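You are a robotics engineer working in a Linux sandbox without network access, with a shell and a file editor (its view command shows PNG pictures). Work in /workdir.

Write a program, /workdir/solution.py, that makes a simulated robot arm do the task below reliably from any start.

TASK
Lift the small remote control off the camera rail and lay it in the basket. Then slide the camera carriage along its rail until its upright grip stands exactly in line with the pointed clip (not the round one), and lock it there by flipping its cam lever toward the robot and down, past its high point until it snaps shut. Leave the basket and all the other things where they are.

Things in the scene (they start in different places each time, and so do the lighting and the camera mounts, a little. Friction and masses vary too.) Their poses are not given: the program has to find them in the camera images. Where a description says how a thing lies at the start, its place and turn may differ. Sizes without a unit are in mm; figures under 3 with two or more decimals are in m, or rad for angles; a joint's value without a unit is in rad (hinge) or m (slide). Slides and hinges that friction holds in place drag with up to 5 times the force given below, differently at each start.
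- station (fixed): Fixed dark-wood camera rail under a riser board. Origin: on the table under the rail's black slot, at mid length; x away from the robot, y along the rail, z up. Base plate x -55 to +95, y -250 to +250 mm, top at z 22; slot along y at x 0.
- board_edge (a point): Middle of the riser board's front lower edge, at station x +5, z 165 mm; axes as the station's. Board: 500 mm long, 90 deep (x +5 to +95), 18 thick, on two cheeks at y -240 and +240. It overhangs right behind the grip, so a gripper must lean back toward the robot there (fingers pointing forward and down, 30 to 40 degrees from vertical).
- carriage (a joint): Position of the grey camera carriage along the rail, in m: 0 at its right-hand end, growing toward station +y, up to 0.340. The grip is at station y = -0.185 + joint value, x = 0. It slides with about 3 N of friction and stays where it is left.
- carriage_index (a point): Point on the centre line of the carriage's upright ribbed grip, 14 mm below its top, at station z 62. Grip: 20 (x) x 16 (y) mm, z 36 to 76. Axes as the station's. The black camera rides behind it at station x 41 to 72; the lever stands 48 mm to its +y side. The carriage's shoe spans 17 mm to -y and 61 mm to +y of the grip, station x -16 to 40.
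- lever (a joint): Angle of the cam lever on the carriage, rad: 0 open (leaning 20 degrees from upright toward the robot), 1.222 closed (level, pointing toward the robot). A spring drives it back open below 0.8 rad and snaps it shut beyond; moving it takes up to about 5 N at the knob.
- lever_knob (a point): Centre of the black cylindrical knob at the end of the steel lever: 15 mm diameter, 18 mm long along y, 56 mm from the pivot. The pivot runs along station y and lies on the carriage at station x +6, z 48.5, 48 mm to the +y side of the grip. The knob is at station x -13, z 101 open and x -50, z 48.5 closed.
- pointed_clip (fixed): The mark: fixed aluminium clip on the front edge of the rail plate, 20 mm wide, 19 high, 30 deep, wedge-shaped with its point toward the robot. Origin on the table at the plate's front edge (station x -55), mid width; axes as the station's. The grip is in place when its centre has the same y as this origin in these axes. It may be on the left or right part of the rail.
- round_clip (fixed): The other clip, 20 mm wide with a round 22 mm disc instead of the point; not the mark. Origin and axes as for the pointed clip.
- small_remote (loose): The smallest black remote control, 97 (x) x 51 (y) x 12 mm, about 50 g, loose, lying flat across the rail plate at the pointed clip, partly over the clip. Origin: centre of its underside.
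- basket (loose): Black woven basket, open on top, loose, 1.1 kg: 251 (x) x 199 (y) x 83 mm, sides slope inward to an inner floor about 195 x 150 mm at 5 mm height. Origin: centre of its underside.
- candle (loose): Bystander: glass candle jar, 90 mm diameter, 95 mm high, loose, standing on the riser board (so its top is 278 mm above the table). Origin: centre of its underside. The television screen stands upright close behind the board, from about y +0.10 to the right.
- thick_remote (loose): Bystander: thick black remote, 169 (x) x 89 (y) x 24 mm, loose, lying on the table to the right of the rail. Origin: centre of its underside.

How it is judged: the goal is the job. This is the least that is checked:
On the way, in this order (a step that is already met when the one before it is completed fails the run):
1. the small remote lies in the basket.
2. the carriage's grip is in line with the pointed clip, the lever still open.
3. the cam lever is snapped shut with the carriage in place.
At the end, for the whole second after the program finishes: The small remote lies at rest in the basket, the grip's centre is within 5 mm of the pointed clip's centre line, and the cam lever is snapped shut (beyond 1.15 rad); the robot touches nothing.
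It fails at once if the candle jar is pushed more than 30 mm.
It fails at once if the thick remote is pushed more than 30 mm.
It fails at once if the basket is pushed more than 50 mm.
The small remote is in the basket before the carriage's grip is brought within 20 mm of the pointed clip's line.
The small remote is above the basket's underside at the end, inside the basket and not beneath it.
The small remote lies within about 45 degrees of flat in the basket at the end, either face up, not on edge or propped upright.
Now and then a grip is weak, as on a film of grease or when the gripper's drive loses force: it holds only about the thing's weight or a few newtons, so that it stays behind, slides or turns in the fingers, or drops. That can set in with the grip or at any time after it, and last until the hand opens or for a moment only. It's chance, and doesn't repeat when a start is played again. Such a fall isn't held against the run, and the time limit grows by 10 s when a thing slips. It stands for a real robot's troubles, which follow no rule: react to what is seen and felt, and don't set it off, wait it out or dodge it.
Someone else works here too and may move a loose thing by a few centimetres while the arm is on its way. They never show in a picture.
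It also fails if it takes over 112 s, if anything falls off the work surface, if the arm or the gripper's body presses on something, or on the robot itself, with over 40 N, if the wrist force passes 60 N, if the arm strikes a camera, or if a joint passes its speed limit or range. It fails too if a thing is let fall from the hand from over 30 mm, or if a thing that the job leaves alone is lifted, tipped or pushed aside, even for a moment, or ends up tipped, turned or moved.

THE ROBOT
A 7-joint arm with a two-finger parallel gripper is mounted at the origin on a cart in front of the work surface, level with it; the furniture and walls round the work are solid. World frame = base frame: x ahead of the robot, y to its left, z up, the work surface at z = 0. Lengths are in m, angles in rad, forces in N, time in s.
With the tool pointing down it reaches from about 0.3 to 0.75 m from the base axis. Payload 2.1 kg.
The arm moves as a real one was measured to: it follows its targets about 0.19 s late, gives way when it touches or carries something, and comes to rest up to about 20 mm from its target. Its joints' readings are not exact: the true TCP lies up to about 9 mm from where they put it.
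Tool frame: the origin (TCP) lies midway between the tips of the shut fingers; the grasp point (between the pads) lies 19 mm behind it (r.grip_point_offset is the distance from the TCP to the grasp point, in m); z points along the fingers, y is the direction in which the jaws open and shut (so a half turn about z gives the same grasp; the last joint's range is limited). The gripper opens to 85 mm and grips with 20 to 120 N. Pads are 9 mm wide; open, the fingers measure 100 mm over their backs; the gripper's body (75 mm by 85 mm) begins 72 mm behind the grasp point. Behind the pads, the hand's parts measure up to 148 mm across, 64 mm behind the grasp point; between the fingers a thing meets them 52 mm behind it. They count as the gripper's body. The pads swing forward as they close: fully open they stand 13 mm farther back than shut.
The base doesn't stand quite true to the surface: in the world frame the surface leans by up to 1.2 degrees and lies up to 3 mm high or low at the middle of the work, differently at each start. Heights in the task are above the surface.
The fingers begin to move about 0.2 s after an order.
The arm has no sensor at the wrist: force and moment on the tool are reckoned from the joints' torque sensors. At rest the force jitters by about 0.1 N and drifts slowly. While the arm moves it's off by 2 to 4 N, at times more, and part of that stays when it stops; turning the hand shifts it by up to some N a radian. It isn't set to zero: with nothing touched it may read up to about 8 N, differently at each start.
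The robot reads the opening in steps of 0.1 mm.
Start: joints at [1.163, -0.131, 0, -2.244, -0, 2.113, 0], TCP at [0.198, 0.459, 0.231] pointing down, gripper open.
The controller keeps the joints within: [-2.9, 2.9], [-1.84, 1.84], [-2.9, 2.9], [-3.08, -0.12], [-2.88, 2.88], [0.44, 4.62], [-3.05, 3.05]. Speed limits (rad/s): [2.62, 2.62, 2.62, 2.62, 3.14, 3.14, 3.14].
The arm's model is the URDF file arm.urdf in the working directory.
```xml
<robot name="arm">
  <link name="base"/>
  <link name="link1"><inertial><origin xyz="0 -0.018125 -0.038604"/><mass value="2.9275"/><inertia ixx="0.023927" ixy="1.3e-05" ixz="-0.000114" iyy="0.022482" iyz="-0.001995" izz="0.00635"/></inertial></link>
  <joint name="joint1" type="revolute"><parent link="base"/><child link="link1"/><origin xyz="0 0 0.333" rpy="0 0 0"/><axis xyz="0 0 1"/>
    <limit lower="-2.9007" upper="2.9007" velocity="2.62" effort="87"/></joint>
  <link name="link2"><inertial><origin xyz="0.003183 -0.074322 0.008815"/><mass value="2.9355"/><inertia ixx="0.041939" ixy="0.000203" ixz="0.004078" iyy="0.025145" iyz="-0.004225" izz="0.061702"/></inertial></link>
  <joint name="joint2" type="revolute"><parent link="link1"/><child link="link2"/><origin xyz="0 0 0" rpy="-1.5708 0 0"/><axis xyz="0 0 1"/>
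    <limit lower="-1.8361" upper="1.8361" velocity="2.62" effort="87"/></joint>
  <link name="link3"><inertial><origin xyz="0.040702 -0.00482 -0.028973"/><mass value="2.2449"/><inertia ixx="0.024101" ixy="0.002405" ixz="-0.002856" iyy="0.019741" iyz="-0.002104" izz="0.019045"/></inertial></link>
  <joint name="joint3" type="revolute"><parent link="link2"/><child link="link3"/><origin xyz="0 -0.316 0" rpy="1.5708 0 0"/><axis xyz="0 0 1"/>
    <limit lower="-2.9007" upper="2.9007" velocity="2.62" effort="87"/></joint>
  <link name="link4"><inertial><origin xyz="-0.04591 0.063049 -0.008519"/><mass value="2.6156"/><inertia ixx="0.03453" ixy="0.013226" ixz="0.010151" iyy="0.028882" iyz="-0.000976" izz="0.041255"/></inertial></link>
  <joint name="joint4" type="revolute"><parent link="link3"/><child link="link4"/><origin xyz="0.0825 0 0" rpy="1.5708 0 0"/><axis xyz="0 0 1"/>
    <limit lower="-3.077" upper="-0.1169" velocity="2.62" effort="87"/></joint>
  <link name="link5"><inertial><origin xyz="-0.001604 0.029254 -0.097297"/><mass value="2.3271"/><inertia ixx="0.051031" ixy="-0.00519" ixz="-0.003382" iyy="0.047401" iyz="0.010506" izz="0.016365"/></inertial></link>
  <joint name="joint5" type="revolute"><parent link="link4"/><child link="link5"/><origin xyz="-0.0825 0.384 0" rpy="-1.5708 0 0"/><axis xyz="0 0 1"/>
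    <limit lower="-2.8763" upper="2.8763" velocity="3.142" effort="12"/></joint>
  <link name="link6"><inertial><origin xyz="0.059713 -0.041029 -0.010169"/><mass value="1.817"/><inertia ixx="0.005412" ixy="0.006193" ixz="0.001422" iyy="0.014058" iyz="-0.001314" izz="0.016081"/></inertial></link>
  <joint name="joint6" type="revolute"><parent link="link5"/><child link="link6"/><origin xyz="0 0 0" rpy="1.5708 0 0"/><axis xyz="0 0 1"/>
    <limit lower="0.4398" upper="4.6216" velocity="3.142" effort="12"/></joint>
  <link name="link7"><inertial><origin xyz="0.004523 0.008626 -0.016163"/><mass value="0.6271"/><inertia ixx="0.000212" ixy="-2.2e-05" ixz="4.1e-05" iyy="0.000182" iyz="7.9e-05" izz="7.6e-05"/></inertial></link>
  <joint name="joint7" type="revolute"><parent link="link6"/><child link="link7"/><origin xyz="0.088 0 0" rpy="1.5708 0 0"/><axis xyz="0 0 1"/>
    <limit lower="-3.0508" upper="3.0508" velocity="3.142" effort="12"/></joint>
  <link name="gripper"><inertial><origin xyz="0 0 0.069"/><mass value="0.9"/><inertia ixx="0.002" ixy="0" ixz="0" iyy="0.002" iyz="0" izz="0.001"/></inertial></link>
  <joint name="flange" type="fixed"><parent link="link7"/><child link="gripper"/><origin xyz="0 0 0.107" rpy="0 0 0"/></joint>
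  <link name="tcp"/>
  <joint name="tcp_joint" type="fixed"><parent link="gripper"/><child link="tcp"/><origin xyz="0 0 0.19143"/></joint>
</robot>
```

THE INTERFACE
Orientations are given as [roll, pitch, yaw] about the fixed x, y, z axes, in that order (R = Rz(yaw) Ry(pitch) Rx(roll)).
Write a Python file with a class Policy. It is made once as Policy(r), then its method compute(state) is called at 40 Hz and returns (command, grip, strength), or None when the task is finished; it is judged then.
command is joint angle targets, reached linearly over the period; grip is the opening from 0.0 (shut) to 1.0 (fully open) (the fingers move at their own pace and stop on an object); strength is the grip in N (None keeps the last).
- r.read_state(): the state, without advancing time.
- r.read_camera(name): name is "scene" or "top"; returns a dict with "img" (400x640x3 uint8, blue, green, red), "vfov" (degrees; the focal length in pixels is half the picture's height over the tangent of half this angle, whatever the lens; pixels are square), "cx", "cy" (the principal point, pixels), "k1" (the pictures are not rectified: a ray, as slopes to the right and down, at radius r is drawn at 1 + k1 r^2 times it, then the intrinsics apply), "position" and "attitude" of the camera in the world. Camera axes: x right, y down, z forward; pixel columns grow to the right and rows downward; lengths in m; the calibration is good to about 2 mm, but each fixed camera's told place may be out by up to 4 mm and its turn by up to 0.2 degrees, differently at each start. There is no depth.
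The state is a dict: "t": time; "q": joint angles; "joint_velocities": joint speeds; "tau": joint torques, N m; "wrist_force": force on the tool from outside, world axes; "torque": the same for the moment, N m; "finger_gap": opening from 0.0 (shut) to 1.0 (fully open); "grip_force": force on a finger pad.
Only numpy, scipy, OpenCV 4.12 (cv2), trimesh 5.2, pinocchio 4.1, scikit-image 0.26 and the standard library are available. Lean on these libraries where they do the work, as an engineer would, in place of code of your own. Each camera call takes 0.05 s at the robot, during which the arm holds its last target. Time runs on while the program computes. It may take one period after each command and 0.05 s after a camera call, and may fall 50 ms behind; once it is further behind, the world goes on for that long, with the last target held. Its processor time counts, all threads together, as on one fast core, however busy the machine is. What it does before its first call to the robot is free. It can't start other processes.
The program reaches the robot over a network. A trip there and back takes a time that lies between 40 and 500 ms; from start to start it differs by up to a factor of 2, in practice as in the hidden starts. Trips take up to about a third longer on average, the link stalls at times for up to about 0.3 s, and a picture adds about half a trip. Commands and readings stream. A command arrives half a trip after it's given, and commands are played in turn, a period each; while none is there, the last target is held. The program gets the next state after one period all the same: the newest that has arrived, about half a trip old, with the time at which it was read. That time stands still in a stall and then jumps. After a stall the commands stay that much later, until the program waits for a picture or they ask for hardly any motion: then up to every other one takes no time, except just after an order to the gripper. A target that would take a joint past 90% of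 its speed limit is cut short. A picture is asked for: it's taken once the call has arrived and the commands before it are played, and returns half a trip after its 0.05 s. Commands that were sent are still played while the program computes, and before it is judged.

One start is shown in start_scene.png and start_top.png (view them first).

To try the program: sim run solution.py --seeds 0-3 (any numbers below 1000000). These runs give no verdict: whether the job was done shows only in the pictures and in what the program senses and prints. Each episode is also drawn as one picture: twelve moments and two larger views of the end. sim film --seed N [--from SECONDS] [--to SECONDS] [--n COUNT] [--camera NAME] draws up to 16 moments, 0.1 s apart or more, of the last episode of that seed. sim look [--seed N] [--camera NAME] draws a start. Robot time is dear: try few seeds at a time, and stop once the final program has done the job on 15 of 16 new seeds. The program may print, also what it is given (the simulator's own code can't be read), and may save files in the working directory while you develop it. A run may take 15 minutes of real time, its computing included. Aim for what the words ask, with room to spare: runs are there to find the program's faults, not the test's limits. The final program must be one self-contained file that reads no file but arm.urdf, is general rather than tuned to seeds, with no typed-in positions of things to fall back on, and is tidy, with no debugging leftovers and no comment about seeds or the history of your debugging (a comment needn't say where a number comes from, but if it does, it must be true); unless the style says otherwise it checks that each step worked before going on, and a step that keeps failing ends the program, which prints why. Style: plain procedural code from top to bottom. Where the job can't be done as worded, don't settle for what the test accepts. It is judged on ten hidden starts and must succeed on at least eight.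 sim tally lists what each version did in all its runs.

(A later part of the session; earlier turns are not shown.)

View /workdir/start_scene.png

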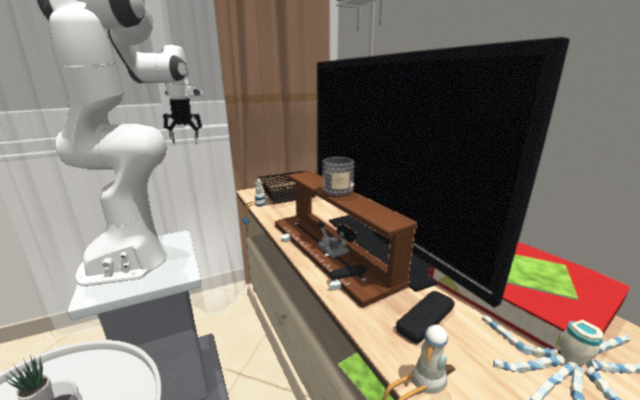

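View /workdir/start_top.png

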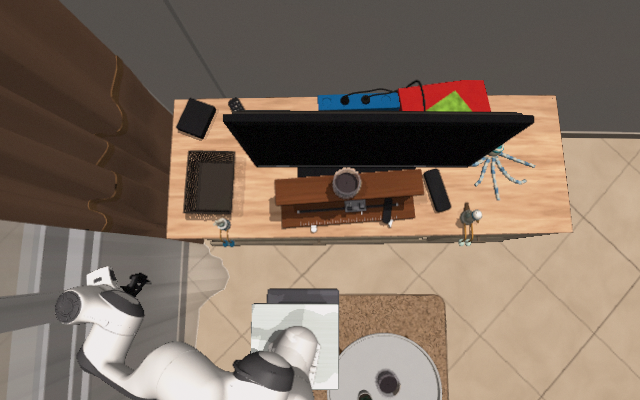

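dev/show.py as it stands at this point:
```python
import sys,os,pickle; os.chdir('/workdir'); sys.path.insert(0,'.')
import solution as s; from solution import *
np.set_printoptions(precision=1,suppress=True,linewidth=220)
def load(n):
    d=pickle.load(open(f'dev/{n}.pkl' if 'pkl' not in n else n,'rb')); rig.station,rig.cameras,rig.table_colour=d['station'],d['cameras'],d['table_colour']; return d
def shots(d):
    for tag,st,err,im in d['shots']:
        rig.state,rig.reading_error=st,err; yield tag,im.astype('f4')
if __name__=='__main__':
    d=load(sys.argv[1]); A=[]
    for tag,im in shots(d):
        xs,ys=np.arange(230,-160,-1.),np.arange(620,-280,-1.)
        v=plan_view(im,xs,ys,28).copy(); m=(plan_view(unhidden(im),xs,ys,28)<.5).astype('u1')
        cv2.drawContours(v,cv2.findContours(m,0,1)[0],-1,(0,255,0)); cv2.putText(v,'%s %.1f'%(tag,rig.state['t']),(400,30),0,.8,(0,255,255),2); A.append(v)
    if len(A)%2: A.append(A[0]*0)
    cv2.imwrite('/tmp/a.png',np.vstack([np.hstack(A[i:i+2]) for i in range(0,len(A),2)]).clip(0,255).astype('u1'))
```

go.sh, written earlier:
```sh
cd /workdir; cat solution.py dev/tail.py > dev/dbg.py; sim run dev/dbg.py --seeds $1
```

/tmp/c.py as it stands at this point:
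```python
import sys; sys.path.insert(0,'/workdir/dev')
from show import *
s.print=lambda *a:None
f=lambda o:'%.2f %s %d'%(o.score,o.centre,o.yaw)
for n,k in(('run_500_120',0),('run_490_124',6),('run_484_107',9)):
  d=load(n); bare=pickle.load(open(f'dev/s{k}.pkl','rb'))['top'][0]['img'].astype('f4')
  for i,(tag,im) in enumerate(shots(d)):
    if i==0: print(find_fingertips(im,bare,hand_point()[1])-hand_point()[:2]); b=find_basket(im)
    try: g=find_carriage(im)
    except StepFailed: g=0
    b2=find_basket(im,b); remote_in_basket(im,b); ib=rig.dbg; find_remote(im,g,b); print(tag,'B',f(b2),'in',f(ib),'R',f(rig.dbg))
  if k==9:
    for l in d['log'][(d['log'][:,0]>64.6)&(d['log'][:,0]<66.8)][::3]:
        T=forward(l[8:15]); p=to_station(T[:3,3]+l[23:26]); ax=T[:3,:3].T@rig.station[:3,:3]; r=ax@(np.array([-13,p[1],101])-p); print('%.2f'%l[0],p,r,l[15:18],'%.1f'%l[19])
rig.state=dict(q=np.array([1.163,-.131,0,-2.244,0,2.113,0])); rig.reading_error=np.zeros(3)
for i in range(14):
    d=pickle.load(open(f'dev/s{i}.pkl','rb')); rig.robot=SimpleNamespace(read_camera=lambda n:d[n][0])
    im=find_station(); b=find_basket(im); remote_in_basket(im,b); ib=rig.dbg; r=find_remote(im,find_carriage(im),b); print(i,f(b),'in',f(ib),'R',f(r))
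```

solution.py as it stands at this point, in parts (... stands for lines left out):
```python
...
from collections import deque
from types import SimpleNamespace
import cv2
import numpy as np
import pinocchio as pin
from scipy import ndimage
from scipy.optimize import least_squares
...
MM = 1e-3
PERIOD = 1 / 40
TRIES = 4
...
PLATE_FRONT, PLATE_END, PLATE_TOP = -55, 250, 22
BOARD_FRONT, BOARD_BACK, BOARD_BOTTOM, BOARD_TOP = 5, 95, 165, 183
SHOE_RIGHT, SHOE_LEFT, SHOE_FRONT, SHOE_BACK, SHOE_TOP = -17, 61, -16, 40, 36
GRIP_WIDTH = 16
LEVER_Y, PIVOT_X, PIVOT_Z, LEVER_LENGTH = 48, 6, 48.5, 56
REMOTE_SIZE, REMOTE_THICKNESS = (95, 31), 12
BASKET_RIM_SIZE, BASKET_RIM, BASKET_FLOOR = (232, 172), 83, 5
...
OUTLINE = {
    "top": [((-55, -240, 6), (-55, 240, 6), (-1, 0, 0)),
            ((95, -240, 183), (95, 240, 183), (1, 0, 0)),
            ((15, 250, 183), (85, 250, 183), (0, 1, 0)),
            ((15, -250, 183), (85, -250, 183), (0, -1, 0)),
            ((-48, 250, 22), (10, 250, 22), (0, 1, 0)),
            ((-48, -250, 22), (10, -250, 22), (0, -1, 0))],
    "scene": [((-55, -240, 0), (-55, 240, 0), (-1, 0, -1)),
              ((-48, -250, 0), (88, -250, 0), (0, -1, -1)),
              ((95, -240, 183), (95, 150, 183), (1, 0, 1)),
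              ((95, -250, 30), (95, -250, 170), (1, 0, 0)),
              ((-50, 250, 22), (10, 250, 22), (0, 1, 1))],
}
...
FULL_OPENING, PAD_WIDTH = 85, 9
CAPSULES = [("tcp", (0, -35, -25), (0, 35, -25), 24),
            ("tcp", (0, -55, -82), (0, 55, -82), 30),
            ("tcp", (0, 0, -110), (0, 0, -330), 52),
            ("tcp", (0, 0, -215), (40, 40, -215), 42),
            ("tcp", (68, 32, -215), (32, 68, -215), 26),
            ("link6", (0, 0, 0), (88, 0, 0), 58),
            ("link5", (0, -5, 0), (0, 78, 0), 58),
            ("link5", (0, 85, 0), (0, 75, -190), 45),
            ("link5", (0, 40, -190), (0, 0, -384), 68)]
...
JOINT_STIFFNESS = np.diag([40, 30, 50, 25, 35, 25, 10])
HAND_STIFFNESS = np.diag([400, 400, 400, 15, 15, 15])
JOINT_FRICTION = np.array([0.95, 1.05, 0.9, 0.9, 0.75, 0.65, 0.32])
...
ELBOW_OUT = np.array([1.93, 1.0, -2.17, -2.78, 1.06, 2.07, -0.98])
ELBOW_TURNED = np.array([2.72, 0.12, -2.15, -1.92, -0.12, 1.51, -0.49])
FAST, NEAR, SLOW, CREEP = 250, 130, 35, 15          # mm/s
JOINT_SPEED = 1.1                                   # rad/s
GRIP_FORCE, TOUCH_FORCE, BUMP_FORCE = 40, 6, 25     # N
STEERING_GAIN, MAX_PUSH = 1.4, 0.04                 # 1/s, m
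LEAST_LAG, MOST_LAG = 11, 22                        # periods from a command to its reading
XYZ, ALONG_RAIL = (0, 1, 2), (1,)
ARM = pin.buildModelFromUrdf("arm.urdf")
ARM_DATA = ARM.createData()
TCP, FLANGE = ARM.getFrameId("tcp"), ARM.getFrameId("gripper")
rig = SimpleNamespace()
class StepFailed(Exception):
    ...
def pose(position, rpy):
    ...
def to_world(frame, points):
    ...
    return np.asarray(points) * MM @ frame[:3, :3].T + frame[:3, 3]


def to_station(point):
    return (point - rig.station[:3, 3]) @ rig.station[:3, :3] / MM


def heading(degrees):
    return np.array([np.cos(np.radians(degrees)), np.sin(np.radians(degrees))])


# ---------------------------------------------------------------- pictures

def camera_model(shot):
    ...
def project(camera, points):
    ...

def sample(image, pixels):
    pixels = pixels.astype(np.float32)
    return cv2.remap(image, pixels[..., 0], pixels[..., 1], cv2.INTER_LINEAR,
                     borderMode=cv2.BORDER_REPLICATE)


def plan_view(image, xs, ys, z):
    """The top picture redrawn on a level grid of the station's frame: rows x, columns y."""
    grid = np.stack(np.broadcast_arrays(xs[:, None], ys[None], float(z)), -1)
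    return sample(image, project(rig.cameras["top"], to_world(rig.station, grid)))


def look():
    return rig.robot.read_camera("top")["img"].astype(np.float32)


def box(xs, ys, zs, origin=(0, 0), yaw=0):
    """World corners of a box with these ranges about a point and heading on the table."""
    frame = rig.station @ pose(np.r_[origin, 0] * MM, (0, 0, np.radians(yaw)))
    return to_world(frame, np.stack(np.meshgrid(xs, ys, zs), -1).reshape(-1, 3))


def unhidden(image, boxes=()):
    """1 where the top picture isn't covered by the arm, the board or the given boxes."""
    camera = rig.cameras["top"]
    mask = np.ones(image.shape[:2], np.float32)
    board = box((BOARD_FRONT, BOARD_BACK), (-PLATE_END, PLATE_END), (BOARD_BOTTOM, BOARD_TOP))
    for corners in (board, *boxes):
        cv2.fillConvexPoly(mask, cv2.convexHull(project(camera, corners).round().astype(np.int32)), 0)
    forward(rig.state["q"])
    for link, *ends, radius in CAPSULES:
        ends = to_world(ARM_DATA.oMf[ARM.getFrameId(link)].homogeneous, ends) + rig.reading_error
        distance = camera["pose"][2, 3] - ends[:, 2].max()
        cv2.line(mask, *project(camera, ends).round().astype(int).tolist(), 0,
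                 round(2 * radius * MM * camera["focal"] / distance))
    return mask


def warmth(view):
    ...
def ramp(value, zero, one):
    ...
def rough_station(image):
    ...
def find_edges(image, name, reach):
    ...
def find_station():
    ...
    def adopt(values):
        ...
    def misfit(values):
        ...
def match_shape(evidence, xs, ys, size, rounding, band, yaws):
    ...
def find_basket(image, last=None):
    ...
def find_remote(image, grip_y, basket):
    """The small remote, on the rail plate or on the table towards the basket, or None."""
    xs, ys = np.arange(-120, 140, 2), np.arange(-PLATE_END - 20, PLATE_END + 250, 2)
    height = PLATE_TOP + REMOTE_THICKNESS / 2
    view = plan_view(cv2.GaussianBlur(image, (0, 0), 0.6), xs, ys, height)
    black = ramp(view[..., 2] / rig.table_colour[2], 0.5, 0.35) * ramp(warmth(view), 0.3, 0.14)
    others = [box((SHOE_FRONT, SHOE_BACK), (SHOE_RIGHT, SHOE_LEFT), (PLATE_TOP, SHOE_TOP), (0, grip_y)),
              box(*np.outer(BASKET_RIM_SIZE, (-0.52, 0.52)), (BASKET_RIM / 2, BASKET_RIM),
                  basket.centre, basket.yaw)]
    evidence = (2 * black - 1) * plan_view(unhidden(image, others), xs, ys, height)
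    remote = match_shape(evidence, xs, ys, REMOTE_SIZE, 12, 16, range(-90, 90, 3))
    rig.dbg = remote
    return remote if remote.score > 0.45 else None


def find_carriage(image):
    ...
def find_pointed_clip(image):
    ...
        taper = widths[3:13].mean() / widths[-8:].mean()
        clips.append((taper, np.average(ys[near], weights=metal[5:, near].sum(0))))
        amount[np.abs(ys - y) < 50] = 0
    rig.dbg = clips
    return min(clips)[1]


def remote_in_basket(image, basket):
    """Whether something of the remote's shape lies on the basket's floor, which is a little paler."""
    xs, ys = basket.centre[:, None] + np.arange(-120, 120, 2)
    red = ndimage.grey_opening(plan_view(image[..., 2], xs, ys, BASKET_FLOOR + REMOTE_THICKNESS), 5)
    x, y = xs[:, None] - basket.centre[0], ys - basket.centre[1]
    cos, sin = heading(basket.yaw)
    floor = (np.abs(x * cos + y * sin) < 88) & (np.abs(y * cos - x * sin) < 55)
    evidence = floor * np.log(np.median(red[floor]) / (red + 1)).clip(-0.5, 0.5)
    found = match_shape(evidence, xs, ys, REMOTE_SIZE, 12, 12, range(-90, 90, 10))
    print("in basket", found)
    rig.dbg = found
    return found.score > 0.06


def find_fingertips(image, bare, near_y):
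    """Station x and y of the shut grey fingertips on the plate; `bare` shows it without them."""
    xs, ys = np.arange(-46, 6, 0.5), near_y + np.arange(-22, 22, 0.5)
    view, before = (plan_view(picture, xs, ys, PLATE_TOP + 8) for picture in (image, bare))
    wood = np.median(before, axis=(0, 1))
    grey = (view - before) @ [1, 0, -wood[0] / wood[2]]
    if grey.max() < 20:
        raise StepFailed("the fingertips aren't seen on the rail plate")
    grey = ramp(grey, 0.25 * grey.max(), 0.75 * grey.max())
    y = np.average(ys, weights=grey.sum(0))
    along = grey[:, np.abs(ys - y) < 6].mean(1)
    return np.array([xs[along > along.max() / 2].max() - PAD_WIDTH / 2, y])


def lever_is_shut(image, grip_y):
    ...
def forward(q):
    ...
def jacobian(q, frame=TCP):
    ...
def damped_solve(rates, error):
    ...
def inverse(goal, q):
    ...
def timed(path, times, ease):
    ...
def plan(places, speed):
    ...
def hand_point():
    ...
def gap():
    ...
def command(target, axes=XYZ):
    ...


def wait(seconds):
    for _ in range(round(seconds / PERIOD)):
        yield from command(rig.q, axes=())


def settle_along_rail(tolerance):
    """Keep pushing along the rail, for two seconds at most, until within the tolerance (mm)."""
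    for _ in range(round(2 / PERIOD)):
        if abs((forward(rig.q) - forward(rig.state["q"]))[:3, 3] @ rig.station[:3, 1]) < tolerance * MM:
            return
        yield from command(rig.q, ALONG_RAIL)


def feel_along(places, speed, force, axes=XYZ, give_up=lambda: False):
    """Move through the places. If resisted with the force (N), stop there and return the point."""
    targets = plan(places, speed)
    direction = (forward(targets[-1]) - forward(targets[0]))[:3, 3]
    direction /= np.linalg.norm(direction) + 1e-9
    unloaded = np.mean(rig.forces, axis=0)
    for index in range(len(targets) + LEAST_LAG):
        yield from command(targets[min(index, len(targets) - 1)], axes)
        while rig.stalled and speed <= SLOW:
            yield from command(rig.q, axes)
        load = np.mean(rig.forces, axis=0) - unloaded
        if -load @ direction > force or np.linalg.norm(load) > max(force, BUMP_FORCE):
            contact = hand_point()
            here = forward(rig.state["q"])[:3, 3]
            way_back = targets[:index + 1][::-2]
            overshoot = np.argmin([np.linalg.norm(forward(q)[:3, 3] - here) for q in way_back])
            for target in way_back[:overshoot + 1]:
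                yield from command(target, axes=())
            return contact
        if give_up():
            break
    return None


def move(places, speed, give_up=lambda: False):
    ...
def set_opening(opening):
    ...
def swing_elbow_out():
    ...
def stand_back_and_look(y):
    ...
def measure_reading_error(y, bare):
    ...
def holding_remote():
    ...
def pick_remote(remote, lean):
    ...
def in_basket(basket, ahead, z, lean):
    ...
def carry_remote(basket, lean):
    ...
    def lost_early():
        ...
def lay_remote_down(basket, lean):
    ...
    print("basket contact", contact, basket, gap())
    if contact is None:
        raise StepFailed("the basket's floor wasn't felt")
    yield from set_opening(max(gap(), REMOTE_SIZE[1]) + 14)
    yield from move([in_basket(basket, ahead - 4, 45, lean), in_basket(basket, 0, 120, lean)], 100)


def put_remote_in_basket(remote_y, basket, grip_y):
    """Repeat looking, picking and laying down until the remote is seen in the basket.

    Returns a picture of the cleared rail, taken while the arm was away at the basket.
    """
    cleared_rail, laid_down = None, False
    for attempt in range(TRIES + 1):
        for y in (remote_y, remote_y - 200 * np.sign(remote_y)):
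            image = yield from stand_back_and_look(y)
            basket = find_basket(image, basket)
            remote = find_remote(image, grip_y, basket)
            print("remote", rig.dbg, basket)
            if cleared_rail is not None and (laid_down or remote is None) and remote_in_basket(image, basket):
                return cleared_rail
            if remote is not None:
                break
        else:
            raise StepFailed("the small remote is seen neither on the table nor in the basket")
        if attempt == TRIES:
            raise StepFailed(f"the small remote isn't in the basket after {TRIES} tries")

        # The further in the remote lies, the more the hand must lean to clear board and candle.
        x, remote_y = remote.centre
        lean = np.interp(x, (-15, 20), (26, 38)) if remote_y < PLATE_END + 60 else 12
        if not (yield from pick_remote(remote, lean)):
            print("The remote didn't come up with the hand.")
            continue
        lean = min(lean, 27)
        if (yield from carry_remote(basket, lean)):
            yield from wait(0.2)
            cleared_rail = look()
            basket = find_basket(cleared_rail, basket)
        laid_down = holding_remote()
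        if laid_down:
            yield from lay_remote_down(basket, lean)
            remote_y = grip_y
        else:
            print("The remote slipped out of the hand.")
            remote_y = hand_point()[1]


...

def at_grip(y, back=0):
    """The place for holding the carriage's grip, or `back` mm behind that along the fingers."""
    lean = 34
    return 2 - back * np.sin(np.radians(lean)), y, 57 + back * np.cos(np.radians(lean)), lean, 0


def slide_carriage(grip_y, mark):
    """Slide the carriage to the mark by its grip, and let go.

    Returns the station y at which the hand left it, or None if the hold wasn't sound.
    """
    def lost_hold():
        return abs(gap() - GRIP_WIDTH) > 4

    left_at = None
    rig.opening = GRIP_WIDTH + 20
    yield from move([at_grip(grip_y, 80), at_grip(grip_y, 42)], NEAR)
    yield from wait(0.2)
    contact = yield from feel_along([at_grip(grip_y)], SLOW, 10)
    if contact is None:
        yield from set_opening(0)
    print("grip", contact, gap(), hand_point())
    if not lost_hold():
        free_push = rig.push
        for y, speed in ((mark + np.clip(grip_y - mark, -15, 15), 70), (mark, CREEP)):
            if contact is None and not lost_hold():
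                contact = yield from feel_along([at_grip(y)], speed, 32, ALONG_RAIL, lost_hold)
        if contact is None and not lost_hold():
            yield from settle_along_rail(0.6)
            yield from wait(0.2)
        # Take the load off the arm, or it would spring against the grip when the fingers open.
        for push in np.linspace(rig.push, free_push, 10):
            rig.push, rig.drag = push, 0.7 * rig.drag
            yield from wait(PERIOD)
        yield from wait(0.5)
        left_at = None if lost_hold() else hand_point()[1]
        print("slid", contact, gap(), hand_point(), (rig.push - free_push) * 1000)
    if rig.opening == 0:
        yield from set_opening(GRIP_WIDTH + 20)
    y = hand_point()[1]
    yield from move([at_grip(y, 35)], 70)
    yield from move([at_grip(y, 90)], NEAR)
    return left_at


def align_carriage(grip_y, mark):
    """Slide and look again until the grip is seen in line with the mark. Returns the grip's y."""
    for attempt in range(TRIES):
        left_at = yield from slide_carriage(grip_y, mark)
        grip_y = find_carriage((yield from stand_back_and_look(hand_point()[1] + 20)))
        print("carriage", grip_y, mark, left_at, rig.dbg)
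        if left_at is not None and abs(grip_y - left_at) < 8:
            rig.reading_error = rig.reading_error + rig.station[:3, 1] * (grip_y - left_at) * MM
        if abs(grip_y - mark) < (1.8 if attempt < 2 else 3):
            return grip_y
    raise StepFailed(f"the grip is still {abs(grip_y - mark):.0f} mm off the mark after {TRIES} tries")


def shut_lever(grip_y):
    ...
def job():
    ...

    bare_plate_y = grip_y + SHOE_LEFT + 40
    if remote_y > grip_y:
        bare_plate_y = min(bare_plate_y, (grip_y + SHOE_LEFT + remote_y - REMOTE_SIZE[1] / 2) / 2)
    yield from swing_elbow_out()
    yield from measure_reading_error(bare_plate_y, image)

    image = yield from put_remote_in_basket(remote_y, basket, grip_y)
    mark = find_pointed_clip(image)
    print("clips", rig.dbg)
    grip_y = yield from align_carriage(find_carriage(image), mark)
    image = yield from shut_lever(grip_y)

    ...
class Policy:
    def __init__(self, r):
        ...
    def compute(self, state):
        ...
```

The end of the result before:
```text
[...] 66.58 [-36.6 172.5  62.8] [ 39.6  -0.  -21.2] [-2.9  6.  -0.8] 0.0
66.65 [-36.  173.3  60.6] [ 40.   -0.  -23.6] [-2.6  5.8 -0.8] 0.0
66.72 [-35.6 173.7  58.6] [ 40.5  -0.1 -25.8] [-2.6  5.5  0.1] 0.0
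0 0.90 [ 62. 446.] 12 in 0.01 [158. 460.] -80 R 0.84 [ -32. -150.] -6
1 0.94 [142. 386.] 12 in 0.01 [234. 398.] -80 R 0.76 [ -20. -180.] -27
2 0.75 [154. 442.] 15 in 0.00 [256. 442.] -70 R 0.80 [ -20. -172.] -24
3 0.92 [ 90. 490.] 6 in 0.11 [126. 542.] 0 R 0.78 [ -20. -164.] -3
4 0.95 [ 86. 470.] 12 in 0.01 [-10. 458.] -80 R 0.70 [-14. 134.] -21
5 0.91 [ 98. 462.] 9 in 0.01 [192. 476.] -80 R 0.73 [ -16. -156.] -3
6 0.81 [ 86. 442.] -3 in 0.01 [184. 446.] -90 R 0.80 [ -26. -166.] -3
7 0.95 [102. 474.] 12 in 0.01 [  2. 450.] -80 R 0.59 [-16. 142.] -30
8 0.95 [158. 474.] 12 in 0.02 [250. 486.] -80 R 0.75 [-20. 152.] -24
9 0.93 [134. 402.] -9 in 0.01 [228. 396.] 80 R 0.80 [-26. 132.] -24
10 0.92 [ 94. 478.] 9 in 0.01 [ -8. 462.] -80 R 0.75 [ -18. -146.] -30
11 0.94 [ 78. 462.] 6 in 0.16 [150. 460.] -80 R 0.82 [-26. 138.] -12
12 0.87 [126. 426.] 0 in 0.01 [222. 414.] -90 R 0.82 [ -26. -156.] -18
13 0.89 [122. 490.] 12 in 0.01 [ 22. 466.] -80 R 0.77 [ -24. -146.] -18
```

```bash
cd /workdir; python3 - <<'E'
s=open('solution.py').read()
def rep(a,b,n=1):
    global s
    assert s.count(a)>=1,a
    s=s.replace(a,b)
rep('''def heading(degrees):''','''def frame_at(origin, yaw):
    """A frame on the table, from its station x, y and heading."""
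    return rig.station @ pose(np.r_[origin, 0] * MM, (0, 0, np.radians(yaw)))


def box(frame, xs, ys, zs):
    """The corners, in the world, of a box with these ranges in the frame."""
    return to_world(frame, np.stack(np.meshgrid(xs, ys, zs), -1).reshape(-1, 3))


def heading(degrees):''')
a=s.index('def box(xs, ys'); b=s.index('def unhidden'); s=s[:a]+s[b:]
rep("board = box((BOARD","board = box(rig.station, (BOARD")
rep('''box((SHOE_FRONT, SHOE_BACK), (SHOE_RIGHT, SHOE_LEFT), (PLATE_TOP, SHOE_TOP), (0, grip_y)),
              box(*np.outer(BASKET_RIM_SIZE, (-0.52, 0.52)), (BASKET_RIM / 2, BASKET_RIM),
                  basket.centre, basket.yaw)]''','''box(frame_at((0, grip_y), 0),
                  (SHOE_FRONT, SHOE_BACK), (SHOE_RIGHT, SHOE_LEFT), (PLATE_TOP, SHOE_TOP)),
              box(frame_at(basket.centre, basket.yaw),
                  *np.outer(BASKET_RIM_SIZE, (-0.52, 0.52)), (BASKET_RIM / 2, BASKET_RIM))]''')
a=s.index('def plan_view'); b=s.index('def look')
s=s[:a]+'''def plan_view(image, xs, ys, z, frame=None):
    """The top picture redrawn on a level grid of a frame (the station's): rows x, columns y."""
    grid = np.stack(np.broadcast_arrays(xs[:, None], ys[None], float(z)), -1)
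    points = to_world(rig.station if frame is None else frame, grid)
    return sample(image, project(rig.cameras["top"], points))


'''+s[b:]
a=s.index('def remote_in_basket'); b=s.index('def find_fingertips')
s=s[:a]+'''def basket_floor(image, basket):
    """Log brightness of the basket's floor on a 2 mm grid, without the specks of the weave."""
    red = plan_view(image[..., 2], np.arange(-100, 100, 2), np.arange(-70, 70, 2),
                    BASKET_FLOOR + REMOTE_THICKNESS, frame_at(basket.centre, basket.yaw))
    return np.log(ndimage.grey_opening(red, 5) + 1)


def remote_in_basket(image, basket, empty_floor):
    """Whether a dark patch of the remote's shape has appeared on the basket's floor."""
    darkening = empty_floor - basket_floor(image, basket)
    evidence = np.clip(darkening - np.median(darkening), -0.5, 0.5)
    xs, ys = (2 * np.arange(count) for count in evidence.shape)
    found = match_shape(evidence, xs, ys, REMOTE_SIZE, 12, 12, range(-90, 90, 10))
    print("in basket", found)
    return found.score > 0.06


'''+s[b:]
rep("def put_remote_in_basket(remote_y, basket, grip_y):","def put_remote_in_basket(remote_y, grip_y, basket, empty_floor):")
rep("put_remote_in_basket(remote_y, basket, grip_y)","put_remote_in_basket(remote_y, grip_y, basket, basket_floor(image, basket))")
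rep('''            if cleared_rail is not None and (laid_down or remote is None) and remote_in_basket(image, basket):''','''            if cleared_rail is not None and remote_in_basket(image, basket, empty_floor):''')
rep("    cleared_rail, laid_down = None, False\n","    cleared_rail = None\n")
rep('''        laid_down = holding_remote()
        if laid_down:''','''        if holding_remote():''')
rep('''            basket = find_basket(cleared_rail, basket)
''','''            # The arm now hides half the basket, so only a clear shift counts.
            seen = find_basket(cleared_rail, basket)
            if np.linalg.norm(seen.centre - basket.centre) > 10:
                basket = seen
''')
open('solution.py','w').write(s)
E
cat > /tmp/c.py <<'E'
import sys; sys.path.insert(0,'/workdir/dev')
from show import *
for n in('run_500_120','run_490_124','run_484_107'):
  d=load(n)
  for i,(tag,im) in enumerate(shots(d)):
    if i==0: b=find_basket(im); e=basket_floor(im,b)
    print(tag,end=' '); remote_in_basket(im,find_basket(im,b),e)
rig.state=dict(q=np.array([1.163,-.131,0,-2.244,0,2.113,0]))
for i in (3,11):
    d=pickle.load(open(f'dev/s{i}.pkl','rb')); rig.robot=SimpleNamespace(read_camera=lambda n:d[n][0])
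    im=find_station(); b=find_basket(im); e=basket_floor(im,b); b.centre+=3; remote_in_basket(d['top'][1]['img'].astype('f4'),b,e)
E
python3 /tmp/c.py && time bash dev/go.sh 1-4
```

```text
measure_reading_error in basket namespace(score=np.float32(0.0), yaw=-90, centre=array([0., 0.]))
clear_remote in basket namespace(score=np.float32(0.0036896078), yaw=50, centre=array([18., 10.]))
clear_remote in basket namespace(score=np.float32(0.0038808237), yaw=60, centre=array([178.,  88.]))
lay_remote_down in basket namespace(score=np.float32(0.186052), yaw=-20, centre=array([106.,  86.]))
clear_remote in basket namespace(score=np.float32(0.1879707), yaw=10, centre=array([92., 66.]))
job in basket namespace(score=np.float32(0.2077538), yaw=10, centre=array([116.,  70.]))
slide_carriage in basket namespace(score=np.float32(0.20958324), yaw=10, centre=array([116.,  70.]))
job in basket namespace(score=np.float32(0.20806107), yaw=10, centre=array([116.,  70.]))
flip_lever in basket namespace(score=np.float32(0.20862888), yaw=10, centre=array([116.,  70.]))
job in basket namespace(score=np.float32(0.20721781), yaw=10, centre=array([116.,  70.]))
job in basket namespace(score=np.float32(0.0), yaw=-90, centre=array([0., 0.]))
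put_remote_in_basket in basket namespace(score=np.float32(0.006016749), yaw=-90, centre=array([24., 84.]))
put_remote_in_basket in basket namespace(score=np.float32(0.004641973), yaw=80, centre=array([176.,  70.]))
job in basket namespace(score=np.float32(0.2151757), yaw=-20, centre=array([66., 82.]))
put_remote_in_basket in basket namespace(score=np.float32(0.21333413), yaw=20, centre=array([118.,  62.]))
job in basket namespace(score=np.float32(0.046129003), yaw=-90, centre=array([14., 52.]))
put_remote_in_basket in basket namespace(score=np.float32(0.043382995), yaw=-90, centre=array([14., 94.]))
job in basket namespace(score=np.float32(0.21097288), yaw=-20, centre=array([98., 68.]))
put_remote_in_basket in basket namespace(score=np.float32(0.21446775), yaw=20, centre=array([120.,  70.]))
align_carriage in basket namespace(score=np.float32(0.21408975), yaw=20, centre=array([118.,  70.]))
shut_lever in basket namespace(score=np.float32(0.21509688), yaw=20, centre=array([118.,  70.]))
in basket namespace(score=np.float32(0.0444467), yaw=0, centre=array([ 58., 116.]))
in basket namespace(score=np.float32(0.046909336), yaw=-90, centre=array([166.,  42.]))
seed 1: ran (66.94 s, 0.67 s of it while the program computed)
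  peaks (forces smoothed over 0.04 s; joint_speed as a share of its limit): {'wrist_N': 18.76, 'joint_speed': 0.43}
  printed:
    9.2 reading error [-8.8  2.6 -6.8] [-18.2  84.9  32.4]
    12.4 remote namespace(score=(0.7595503), yaw=-27, centre=array([ -20., -180.])) namespace(score=(0.9320557), yaw=12, centre=array([142., 386.]))
    17.5 remote contact [ -19.97 -180.37   19.7 ]
    19.2 remote gap 27.18 [ -20.94 -178.55   25.86]
    34.3 basket contact [162.32 395.32   5.79] namespace(score=(0.9320557), yaw=12, centre=array([142., 386.])) 27.18
    40.6 remote namespace(score=(0.31620055), yaw=87, centre=array([-90., 362.])) namespace(score=(0.93596834), yaw=12, centre=array([142., 386.]))
    40.6 in basket namespace(score=(0.22575271), yaw=10, centre=array([120.,  74.]))
    40.6 clips [((0.91946334), (128.50114954654546)), ((0.5960359), (-178.5422775625958))]
    45.5 grip None 14.36 [  3.23 -16.3   56.23]
    51.5 slid None 14.36 [   1.84 -178.05   56.6 ] [0. 0. 0.]
    56.0 carriage -176.99 -178.54 -178.05 79.2
    62.2 lever None [ -37.22 -128.08   58.64]
    65.2 Done: the remote is in the basket and the carriage is locked 1.1 mm from the mark.
    run_488_84
seed 2: ran (78.08 s, 0.58 s of it while the program computed)
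  peaks (forces smoothed over 0.04 s; joint_speed as a share of its limit): {'wrist_N': 14.46, 'joint_speed': 0.43}
  printed:
    8.9 reading error [-8.8  3.6 -4.6] [-17.7  44.7  30.7]
    11.9 remote namespace(score=(0.7749602), yaw=-3, centre=array([ -20., -164.])) namespace(score=(0.91334444), yaw=6, centre=array([ 90., 493.]))
    17.1 remote contact [ -20.11 -164.1    18.73]
    18.8 remote gap 27.18 [ -20.86 -162.95   25.29]
    33.0 basket contact [110.26 501.75   9.22] namespace(score=(0.91334444), yaw=6, centre=array([ 90., 493.])) 27.18
    39.3 remote namespace(score=(0.29883203), yaw=-90, centre=array([ -4., -34.])) namespace(score=(0.91394854), yaw=6, centre=array([ 90., 493.]))
    39.3 in basket namespace(score=(0.1905063), yaw=10, centre=array([118.,  68.]))
    39.3 clips [((0.9735331), (136.2233215047786)), ((0.5550626), (-161.38912017380298))]
    44.1 grip None 14.36 [  2.82 -57.25  56.66]
    49.4 slid None 14.36 [   2.8  -161.12   56.72] [0. 0. 0.]
    53.8 carriage -159.22 -161.39 -161.12 77.08
    58.8 grip None 14.36 [   2.81 -160.04   56.67]
    62.8 slid None 14.36 [   2.77 -160.16   56.71] [0. 0. 0.]
    67.2 carriage -159.91 -161.39 -160.16 77.07
    73.5 lever None [ -35.88 -110.72   58.94]
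    76.4 Done: the remote is in the basket and the carriage is locked 1.1 mm from the mark.
    run_490_149
seed 3: ran (92.58 s, 0.49 s of it while the program computed)
  peaks (forces smoothed over 0.04 s; joint_speed as a share of its limit): {'wrist_N': 18.26, 'joint_speed': 0.43}
  printed:
    9.0 reading error [-6.9  0.4 -5.1] [-18.1  72.7  30.5]
    12.1 remote namespace(score=(0.7982964), yaw=-24, centre=array([ -20., -172.])) namespace(score=(0.7461637), yaw=15, centre=array([154., 442.]))
    17.2 remote contact [ -19.93 -172.22   19.13]
    18.9 remote gap 27.18 [ -20.82 -170.67   25.62]
    33.3 basket contact [174.06 451.46   9.08] namespace(score=(0.7461637), yaw=15, centre=array([154., 442.])) 27.18
    39.7 remote namespace(score=(0.2797417), yaw=-90, centre=array([-4., -8.])) namespace(score=(0.74396616), yaw=15, centre=array([154., 442.]))
    39.7 in basket namespace(score=(0.21541227), yaw=10, centre=array([116.,  72.]))
    39.7 clips [((0.9330147), (128.26033933739876)), ((0.5207764), (-176.61339524266253))]
    44.5 grip None 14.25 [  2.74 -29.37  56.64]
    50.4 slid None 14.25 [   1.37 -176.2    56.73] [0. 0. 0.]
    54.7 carriage -174.46 -176.61 -176.2 78.7
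    59.7 grip None 14.36 [   2.5  -174.74   56.93]
    63.7 slid None 14.36 [   2.46 -174.88   56.96] [0. 0. 0.]
    68.1 carriage -174.46 -176.61 -174.88 78.43
    73.1 grip None 14.36 [   2.52 -174.48   56.96]
    77.1 slid None 14.36 [   2.47 -174.61   56.98] [0. 0. 0.]
    81.5 carriage -174.59 -176.61 -174.61 78.56
    88.0 lever None [ -36.43 -125.86   59.78]
    90.9 Done: the remote is in the basket and the carriage is locked 1.6 mm from the mark.
    run_488_147
seed 4: ran (96.56 s, 0.44 s of it while the program computed)
  peaks (forces smoothed over 0.04 s; joint_speed as a share of its limit): {'wrist_N': 15.59, 'joint_speed': 0.43}
  printed:
    9.4 reading error [-10.5   1.   -5.3] [-25.   51.3  30. ]
    12.4 remote namespace(score=(0.73331624), yaw=-3, centre=array([ -16., -156.])) namespace(score=(0.9060468), yaw=9, centre=array([ 98., 465.]))
    17.8 remote contact [ -16.02 -156.1    18.15]
    19.5 remote gap 27.18 [ -17.52 -154.88   24.93]
    33.4 basket contact [117.48 474.19  12.17] namespace(score=(0.9060468), yaw=9, centre=array([ 98., 465.])) 27.18
    39.7 remote namespace(score=(0.28922173), yaw=-90, centre=array([ -2., -28.])) namespace(score=(0.9093745), yaw=9, centre=array([ 98., 465.]))
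    39.7 in basket namespace(score=(0.21126722), yaw=10, centre=array([120.,  72.]))
    39.7 clips [((0.7427005), (126.08734656878286)), ((0.44352943), (-163.3861463152547))]
    44.6 grip None 14.25 [  2.89 -51.86  56.72]
    49.0 slid None 14.25 [   2.63 -162.83   56.4 ] [0. 0. 0.]
    53.5 carriage -159.56 -163.39 -162.83 77.8
    58.6 grip None 14.25 [   2.59 -159.93   56.87]
    62.8 slid None 14.25 [   2.6  -159.91   56.92] [0. 0. 0.]
    67.3 carriage -159.71 -163.39 -159.91 77.8
    72.4 grip None 14.25 [   2.54 -160.01   57.09]
    76.6 slid None 14.25 [   2.55 -159.99   57.13] [0. 0. 0.]
    81.1 carriage -159.85 -163.39 -159.99 77.77
    86.1 grip None 14.25 [   2.53 -160.14   56.97]
    90.3 slid None 14.25 [   2.54 -160.13   57.  ] [0. 0. 0.]
    94.8 carriage -160.16 -163.39 -160.13 77.79
    94.8 Stopped: the grip is still 3 mm off the mark after 4 tries.
    run_504_137
seed 1 drawn, picture: /workdir/pics/film_23_1.png
seed 2 drawn, picture: /workdir/pics/film_23_2.png
seed 3 drawn, picture: /workdir/pics/film_23_3.png
seed 4 drawn, picture: /workdir/pics/film_23_4.png
4 run

real	5m23.059s
user	0m0.050s
sys	0m0.040s
```

```bash
cd /workdir; python3 - <<'E'
s=open('solution.py').read()
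def rep(a,b,n=1):
    global s
    assert s.count(a)>=1,a
    s=s.replace(a,b)
a=s.index('def settle_along_rail'); b=s.index('def feel_along')
s=s[:a]+s[b:]
rep('''def slide_carriage(''','''def lost_hold():
    return abs(gap() - GRIP_WIDTH) > 4


def correct_reading_along_rail(error):
    """Take a small difference (mm) between where the grip is seen and felt as an error of reading."""
    if abs(error) < 8:
        rig.reading_error = rig.reading_error + rig.station[:3, 1] * error * MM


def creep_to(y):
    """Push harder and harder along the rail until friction gives and the hand is about to reach y."""
    side = np.sign(y - hand_point()[1])
    for _ in range(round(7 / PERIOD)):
        if side * (y - hand_point()[1]) < 1.1 or lost_hold():
            break
        if not rig.stalled:
            rig.push = rig.push + rig.station[:3, 1] * side * 5 * MM * PERIOD
        yield from command(rig.q, axes=())
    yield from wait(0.3)


def slide_carriage(''')
rep('''    def lost_hold():
        return abs(gap() - GRIP_WIDTH) > 4

    left_at''','''    left_at''')
rep('''        free_push = rig.push
''','''        correct_reading_along_rail(grip_y - hand_point()[1])
        free_push = rig.push
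''')
rep('''        for y, speed in ((mark + np.clip(grip_y - mark, -15, 15), 70), (mark, CREEP)):
            if contact is None and not lost_hold():
                contact = yield from feel_along([at_grip(y)], speed, 32, ALONG_RAIL, lost_hold)
        if contact is None and not lost_hold():
            yield from settle_along_rail(0.6)
            yield from wait(0.2)
''','''        if abs(grip_y - mark) > 20:
            short_of_mark = mark + 15 * np.sign(grip_y - mark)
            contact = yield from feel_along([at_grip(short_of_mark)], 70, 32, ALONG_RAIL, lost_hold)
        if contact is None and not lost_hold():
            contact = yield from feel_along([at_grip(mark)], CREEP, 32, ALONG_RAIL, lost_hold)
        print("before creep", hand_point()[1] - mark, (rig.push - free_push) * 1000)
        if contact is None:
            yield from creep_to(mark)
''')
rep('''        if left_at is not None and abs(grip_y - left_at) < 8:
            rig.reading_error = rig.reading_error + rig.station[:3, 1] * (grip_y - left_at) * MM
''','''        if left_at is not None:
            correct_reading_along_rail(grip_y - left_at)
''')
rep("(1.8 if attempt < 2 else 3)","(2 if attempt < 2 else 3)")
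rep("found.score > 0.06","found.score > 0.08")
open('solution.py','w').write(s)
E
cat > dev/drop.py <<'E'

_c2=Policy.compute; _d={'n':0}
def _compute2(self,st):
    o=_c2(self,st)
    if o is None: return o
    lim=DROP_Y(rig.station[1,3])
    if _d['n']==0 and lim is not None and holding_remote() and hand_point()[2]>125 and hand_point()[1]>lim: _d['n']=1; print('TEST DROP',hand_point())
    if 0<_d['n']<14: _d['n']+=1; return o[0],.55,o[2]
    return o
Policy.compute=_compute2
E
(cat solution.py dev/tail.py dev/drop.py; echo 'DROP_Y=lambda y: 190 if y<-.16 else (-10 if y<-.13 else 290)'; echo '_ms=find_pointed_clip') > dev/dbgdrop.py; time sim run dev/dbgdrop.py --seeds 4-7
```

```text
seed 4: ran (64.81 s, 0.44 s of it while the program computed)
  peaks (forces smoothed over 0.04 s; joint_speed as a share of its limit): {'wrist_N': 15.57, 'joint_speed': 0.43}
  printed:
    5.2 TEST DROP [-117.75   38.66  173.1 ]
    9.7 reading error [-10.1   1.3  -5.3] [-26.9  53.5  30. ]
    12.7 remote namespace(score=(0.73127425), yaw=-3, centre=array([ -16., -156.])) namespace(score=(0.9054249), yaw=9, centre=array([ 98., 465.]))
    18.0 remote contact [ -16.13 -156.12   18.21]
    19.7 remote gap 27.18 [ -17.51 -154.9    25.14]
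    33.6 basket contact [117.44 474.16  12.4 ] namespace(score=(0.9054249), yaw=9, centre=array([ 98., 465.])) 27.18
    39.8 remote namespace(score=(0.28953952), yaw=-90, centre=array([ -2., -28.])) namespace(score=(0.9101947), yaw=9, centre=array([ 98., 465.]))
    39.8 in basket namespace(score=(0.21163683), yaw=10, centre=array([120.,  72.]))
    39.8 clips [((0.7484334), (126.09347928442894)), ((0.44663355), (-163.39274716537992))]
    44.8 grip None 14.25 [  2.89 -51.53  56.71]
    48.2 before creep 2.09 [ -1.12 -15.67   0.16]
    49.3 slid None 14.25 [   2.62 -162.86   56.4 ] [0. 0. 0.]
    53.8 carriage -162.65 -163.39 -162.86 76.36
    60.1 lever None [ -37.81 -113.61   58.86]
    63.0 Done: the remote is in the basket and the carriage is locked 0.6 mm from the mark.
    run_504_137
seed 5: ran (64.55 s, 0.46 s of it while the program computed)
  peaks (forces smoothed over 0.04 s; joint_speed as a share of its limit): {'wrist_N': 18.04, 'joint_speed': 0.43}
  printed:
    5.1 TEST DROP [-108.05   55.44  179.89]
    9.2 reading error [-7.2 -0.4 -4.4] [-17.8  40.6  30.2]
    12.8 remote namespace(score=(0.6986616), yaw=-21, centre=array([-14., 134.])) namespace(score=(0.9447239), yaw=12, centre=array([ 89., 473.]))
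    17.6 remote contact [-15.88 132.42  19.53]
    19.3 remote gap 27.29 [-14.85 135.96  25.3 ]
    31.9 basket contact [107.2  481.78   9.33] namespace(score=(0.9447239), yaw=12, centre=array([ 89., 473.])) 27.29
    38.2 remote namespace(score=(0.28986776), yaw=87, centre=array([ -4., -38.])) namespace(score=(0.94325304), yaw=12, centre=array([ 89., 473.]))
    38.2 in basket namespace(score=(0.21502669), yaw=10, centre=array([120.,  72.]))
    38.2 clips [((0.87793374), (-149.8962355107837)), ((0.49824175), (125.90604519675844))]
    43.0 grip None 14.25 [  2.81 -61.25  56.7 ]
    47.4 before creep -2.18 [ 0.87 23.1   0.3 ]
    49.0 slid None 14.25 [  2.57 126.67  57.37] [0. 0. 0.]
    53.7 carriage 124.77 125.91 126.67 78.52
    59.8 lever None [-36.09 174.18  58.32]
    62.8 Done: the remote is in the basket and the carriage is locked 1.2 mm from the mark.
    run_497_139
seed 6: ran (99.78 s, 0.51 s of it while the program computed)
  peaks (forces smoothed over 0.04 s; joint_speed as a share of its limit): {'wrist_N': 19.79, 'joint_speed': 0.43}
  printed:
    9.1 reading error [-10.2  -0.9  -4.1] [-17.8  60.9  29.9]
    12.7 remote namespace(score=(0.6723128), yaw=-30, centre=array([-16., 142.])) namespace(score=(0.95587397), yaw=12, centre=array([103., 474.]))
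    17.8 remote contact [-17.95 140.42  19.24]
    19.5 remote gap 27.18 [-16.77 143.79  25.01]
    23.1 TEST DROP [-49.92 192.52 139.49]
    26.1 The remote slipped out of the hand.
    30.1 remote namespace(score=(0.67388785), yaw=9, centre=array([-40., 304.])) namespace(score=(0.95544887), yaw=12, centre=array([103., 474.]))
    30.1 in basket namespace(score=(0.012752629), yaw=-90, centre=array([16., 52.]))
    36.6 remote contact [-39.71 303.78  -2.42]
    38.3 remote gap 27.29 [-40.14 302.1    3.52]
    51.2 basket contact [123.86 483.93   9.02] namespace(score=(0.95544887), yaw=12, centre=array([103., 474.])) 26.85
    57.7 remote namespace(score=(0.29983193), yaw=-90, centre=array([ -4., -18.])) namespace(score=(0.9547033), yaw=12, centre=array([103., 474.]))
    57.7 in basket namespace(score=(0.11602388), yaw=10, centre=array([120.,  72.]))
    57.7 clips [((0.95860636), (-176.34556880120908)), ((0.4880803), (134.06791548010852))]
    62.6 grip None 14.25 [  2.6  -41.31  56.66]
    66.8 before creep -2.43 [ 5.000e-01  2.249e+01 -1.000e-02]
    68.0 slid None 14.25 [  2.75 133.42  57.1 ] [0. 0. 0.]
    72.7 carriage 131.74 134.07 133.42 78.12
    77.5 grip None 14.36 [  3.46 131.46  57.42]
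    78.1 before creep -2.24 [ 0.01  0.23 -0.  ]
    83.9 slid None 14.36 [  3.46 135.    57.47] [0. 0. 0.]
    88.7 carriage 134.79 134.07 135.0 77.87
    94.9 lever None [-37.4  184.52  58.59]
    97.9 Done: the remote is in the basket and the carriage is locked 0.5 mm from the mark.
    run_478_183
seed 7: ran (32.1 s, 0.56 s of it while the program computed)
  peaks (forces smoothed over 0.04 s; joint_speed as a share of its limit): {'wrist_N': 20.72, 'joint_speed': 0.42}
  printed:
    9.1 reading error [-9.3 -0.1 -6. ] [-18.2  63.9  31.5]
    12.2 remote namespace(score=(0.7984734), yaw=-3, centre=array([ -26., -166.])) namespace(score=(0.79051393), yaw=-3, centre=array([ 86., 442.]))
    17.5 remote contact [ -26.98 -166.     19.37]
    19.2 remote gap 27.18 [ -26.44 -164.82   25.73]
    24.7 TEST DROP [-44.52 292.3  167.5 ]
    26.7 The remote slipped out of the hand.
    30.2 remote namespace(score=(0.8423943), yaw=-12, centre=array([ 14., 308.])) namespace(score=(0.79590356), yaw=-3, centre=array([ 86., 442.]))
    30.2 in basket namespace(score=(0.0054021208), yaw=-20, centre=array([40., 24.]))
    30.2 Stopped: the hand can't reach station [ 18. 309.  41.] mm.
    run_490_124
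seed 4 drawn, picture: /workdir/pics/film_27_4.png
seed 5 drawn, picture: /workdir/pics/film_27_5.png
seed 6 drawn, picture: /workdir/pics/film_27_6.png
seed 7 drawn, picture: /workdir/pics/film_27_7.png
4 run

real	5m41.825s
user	0m0.066s
sys	0m0.022s
```

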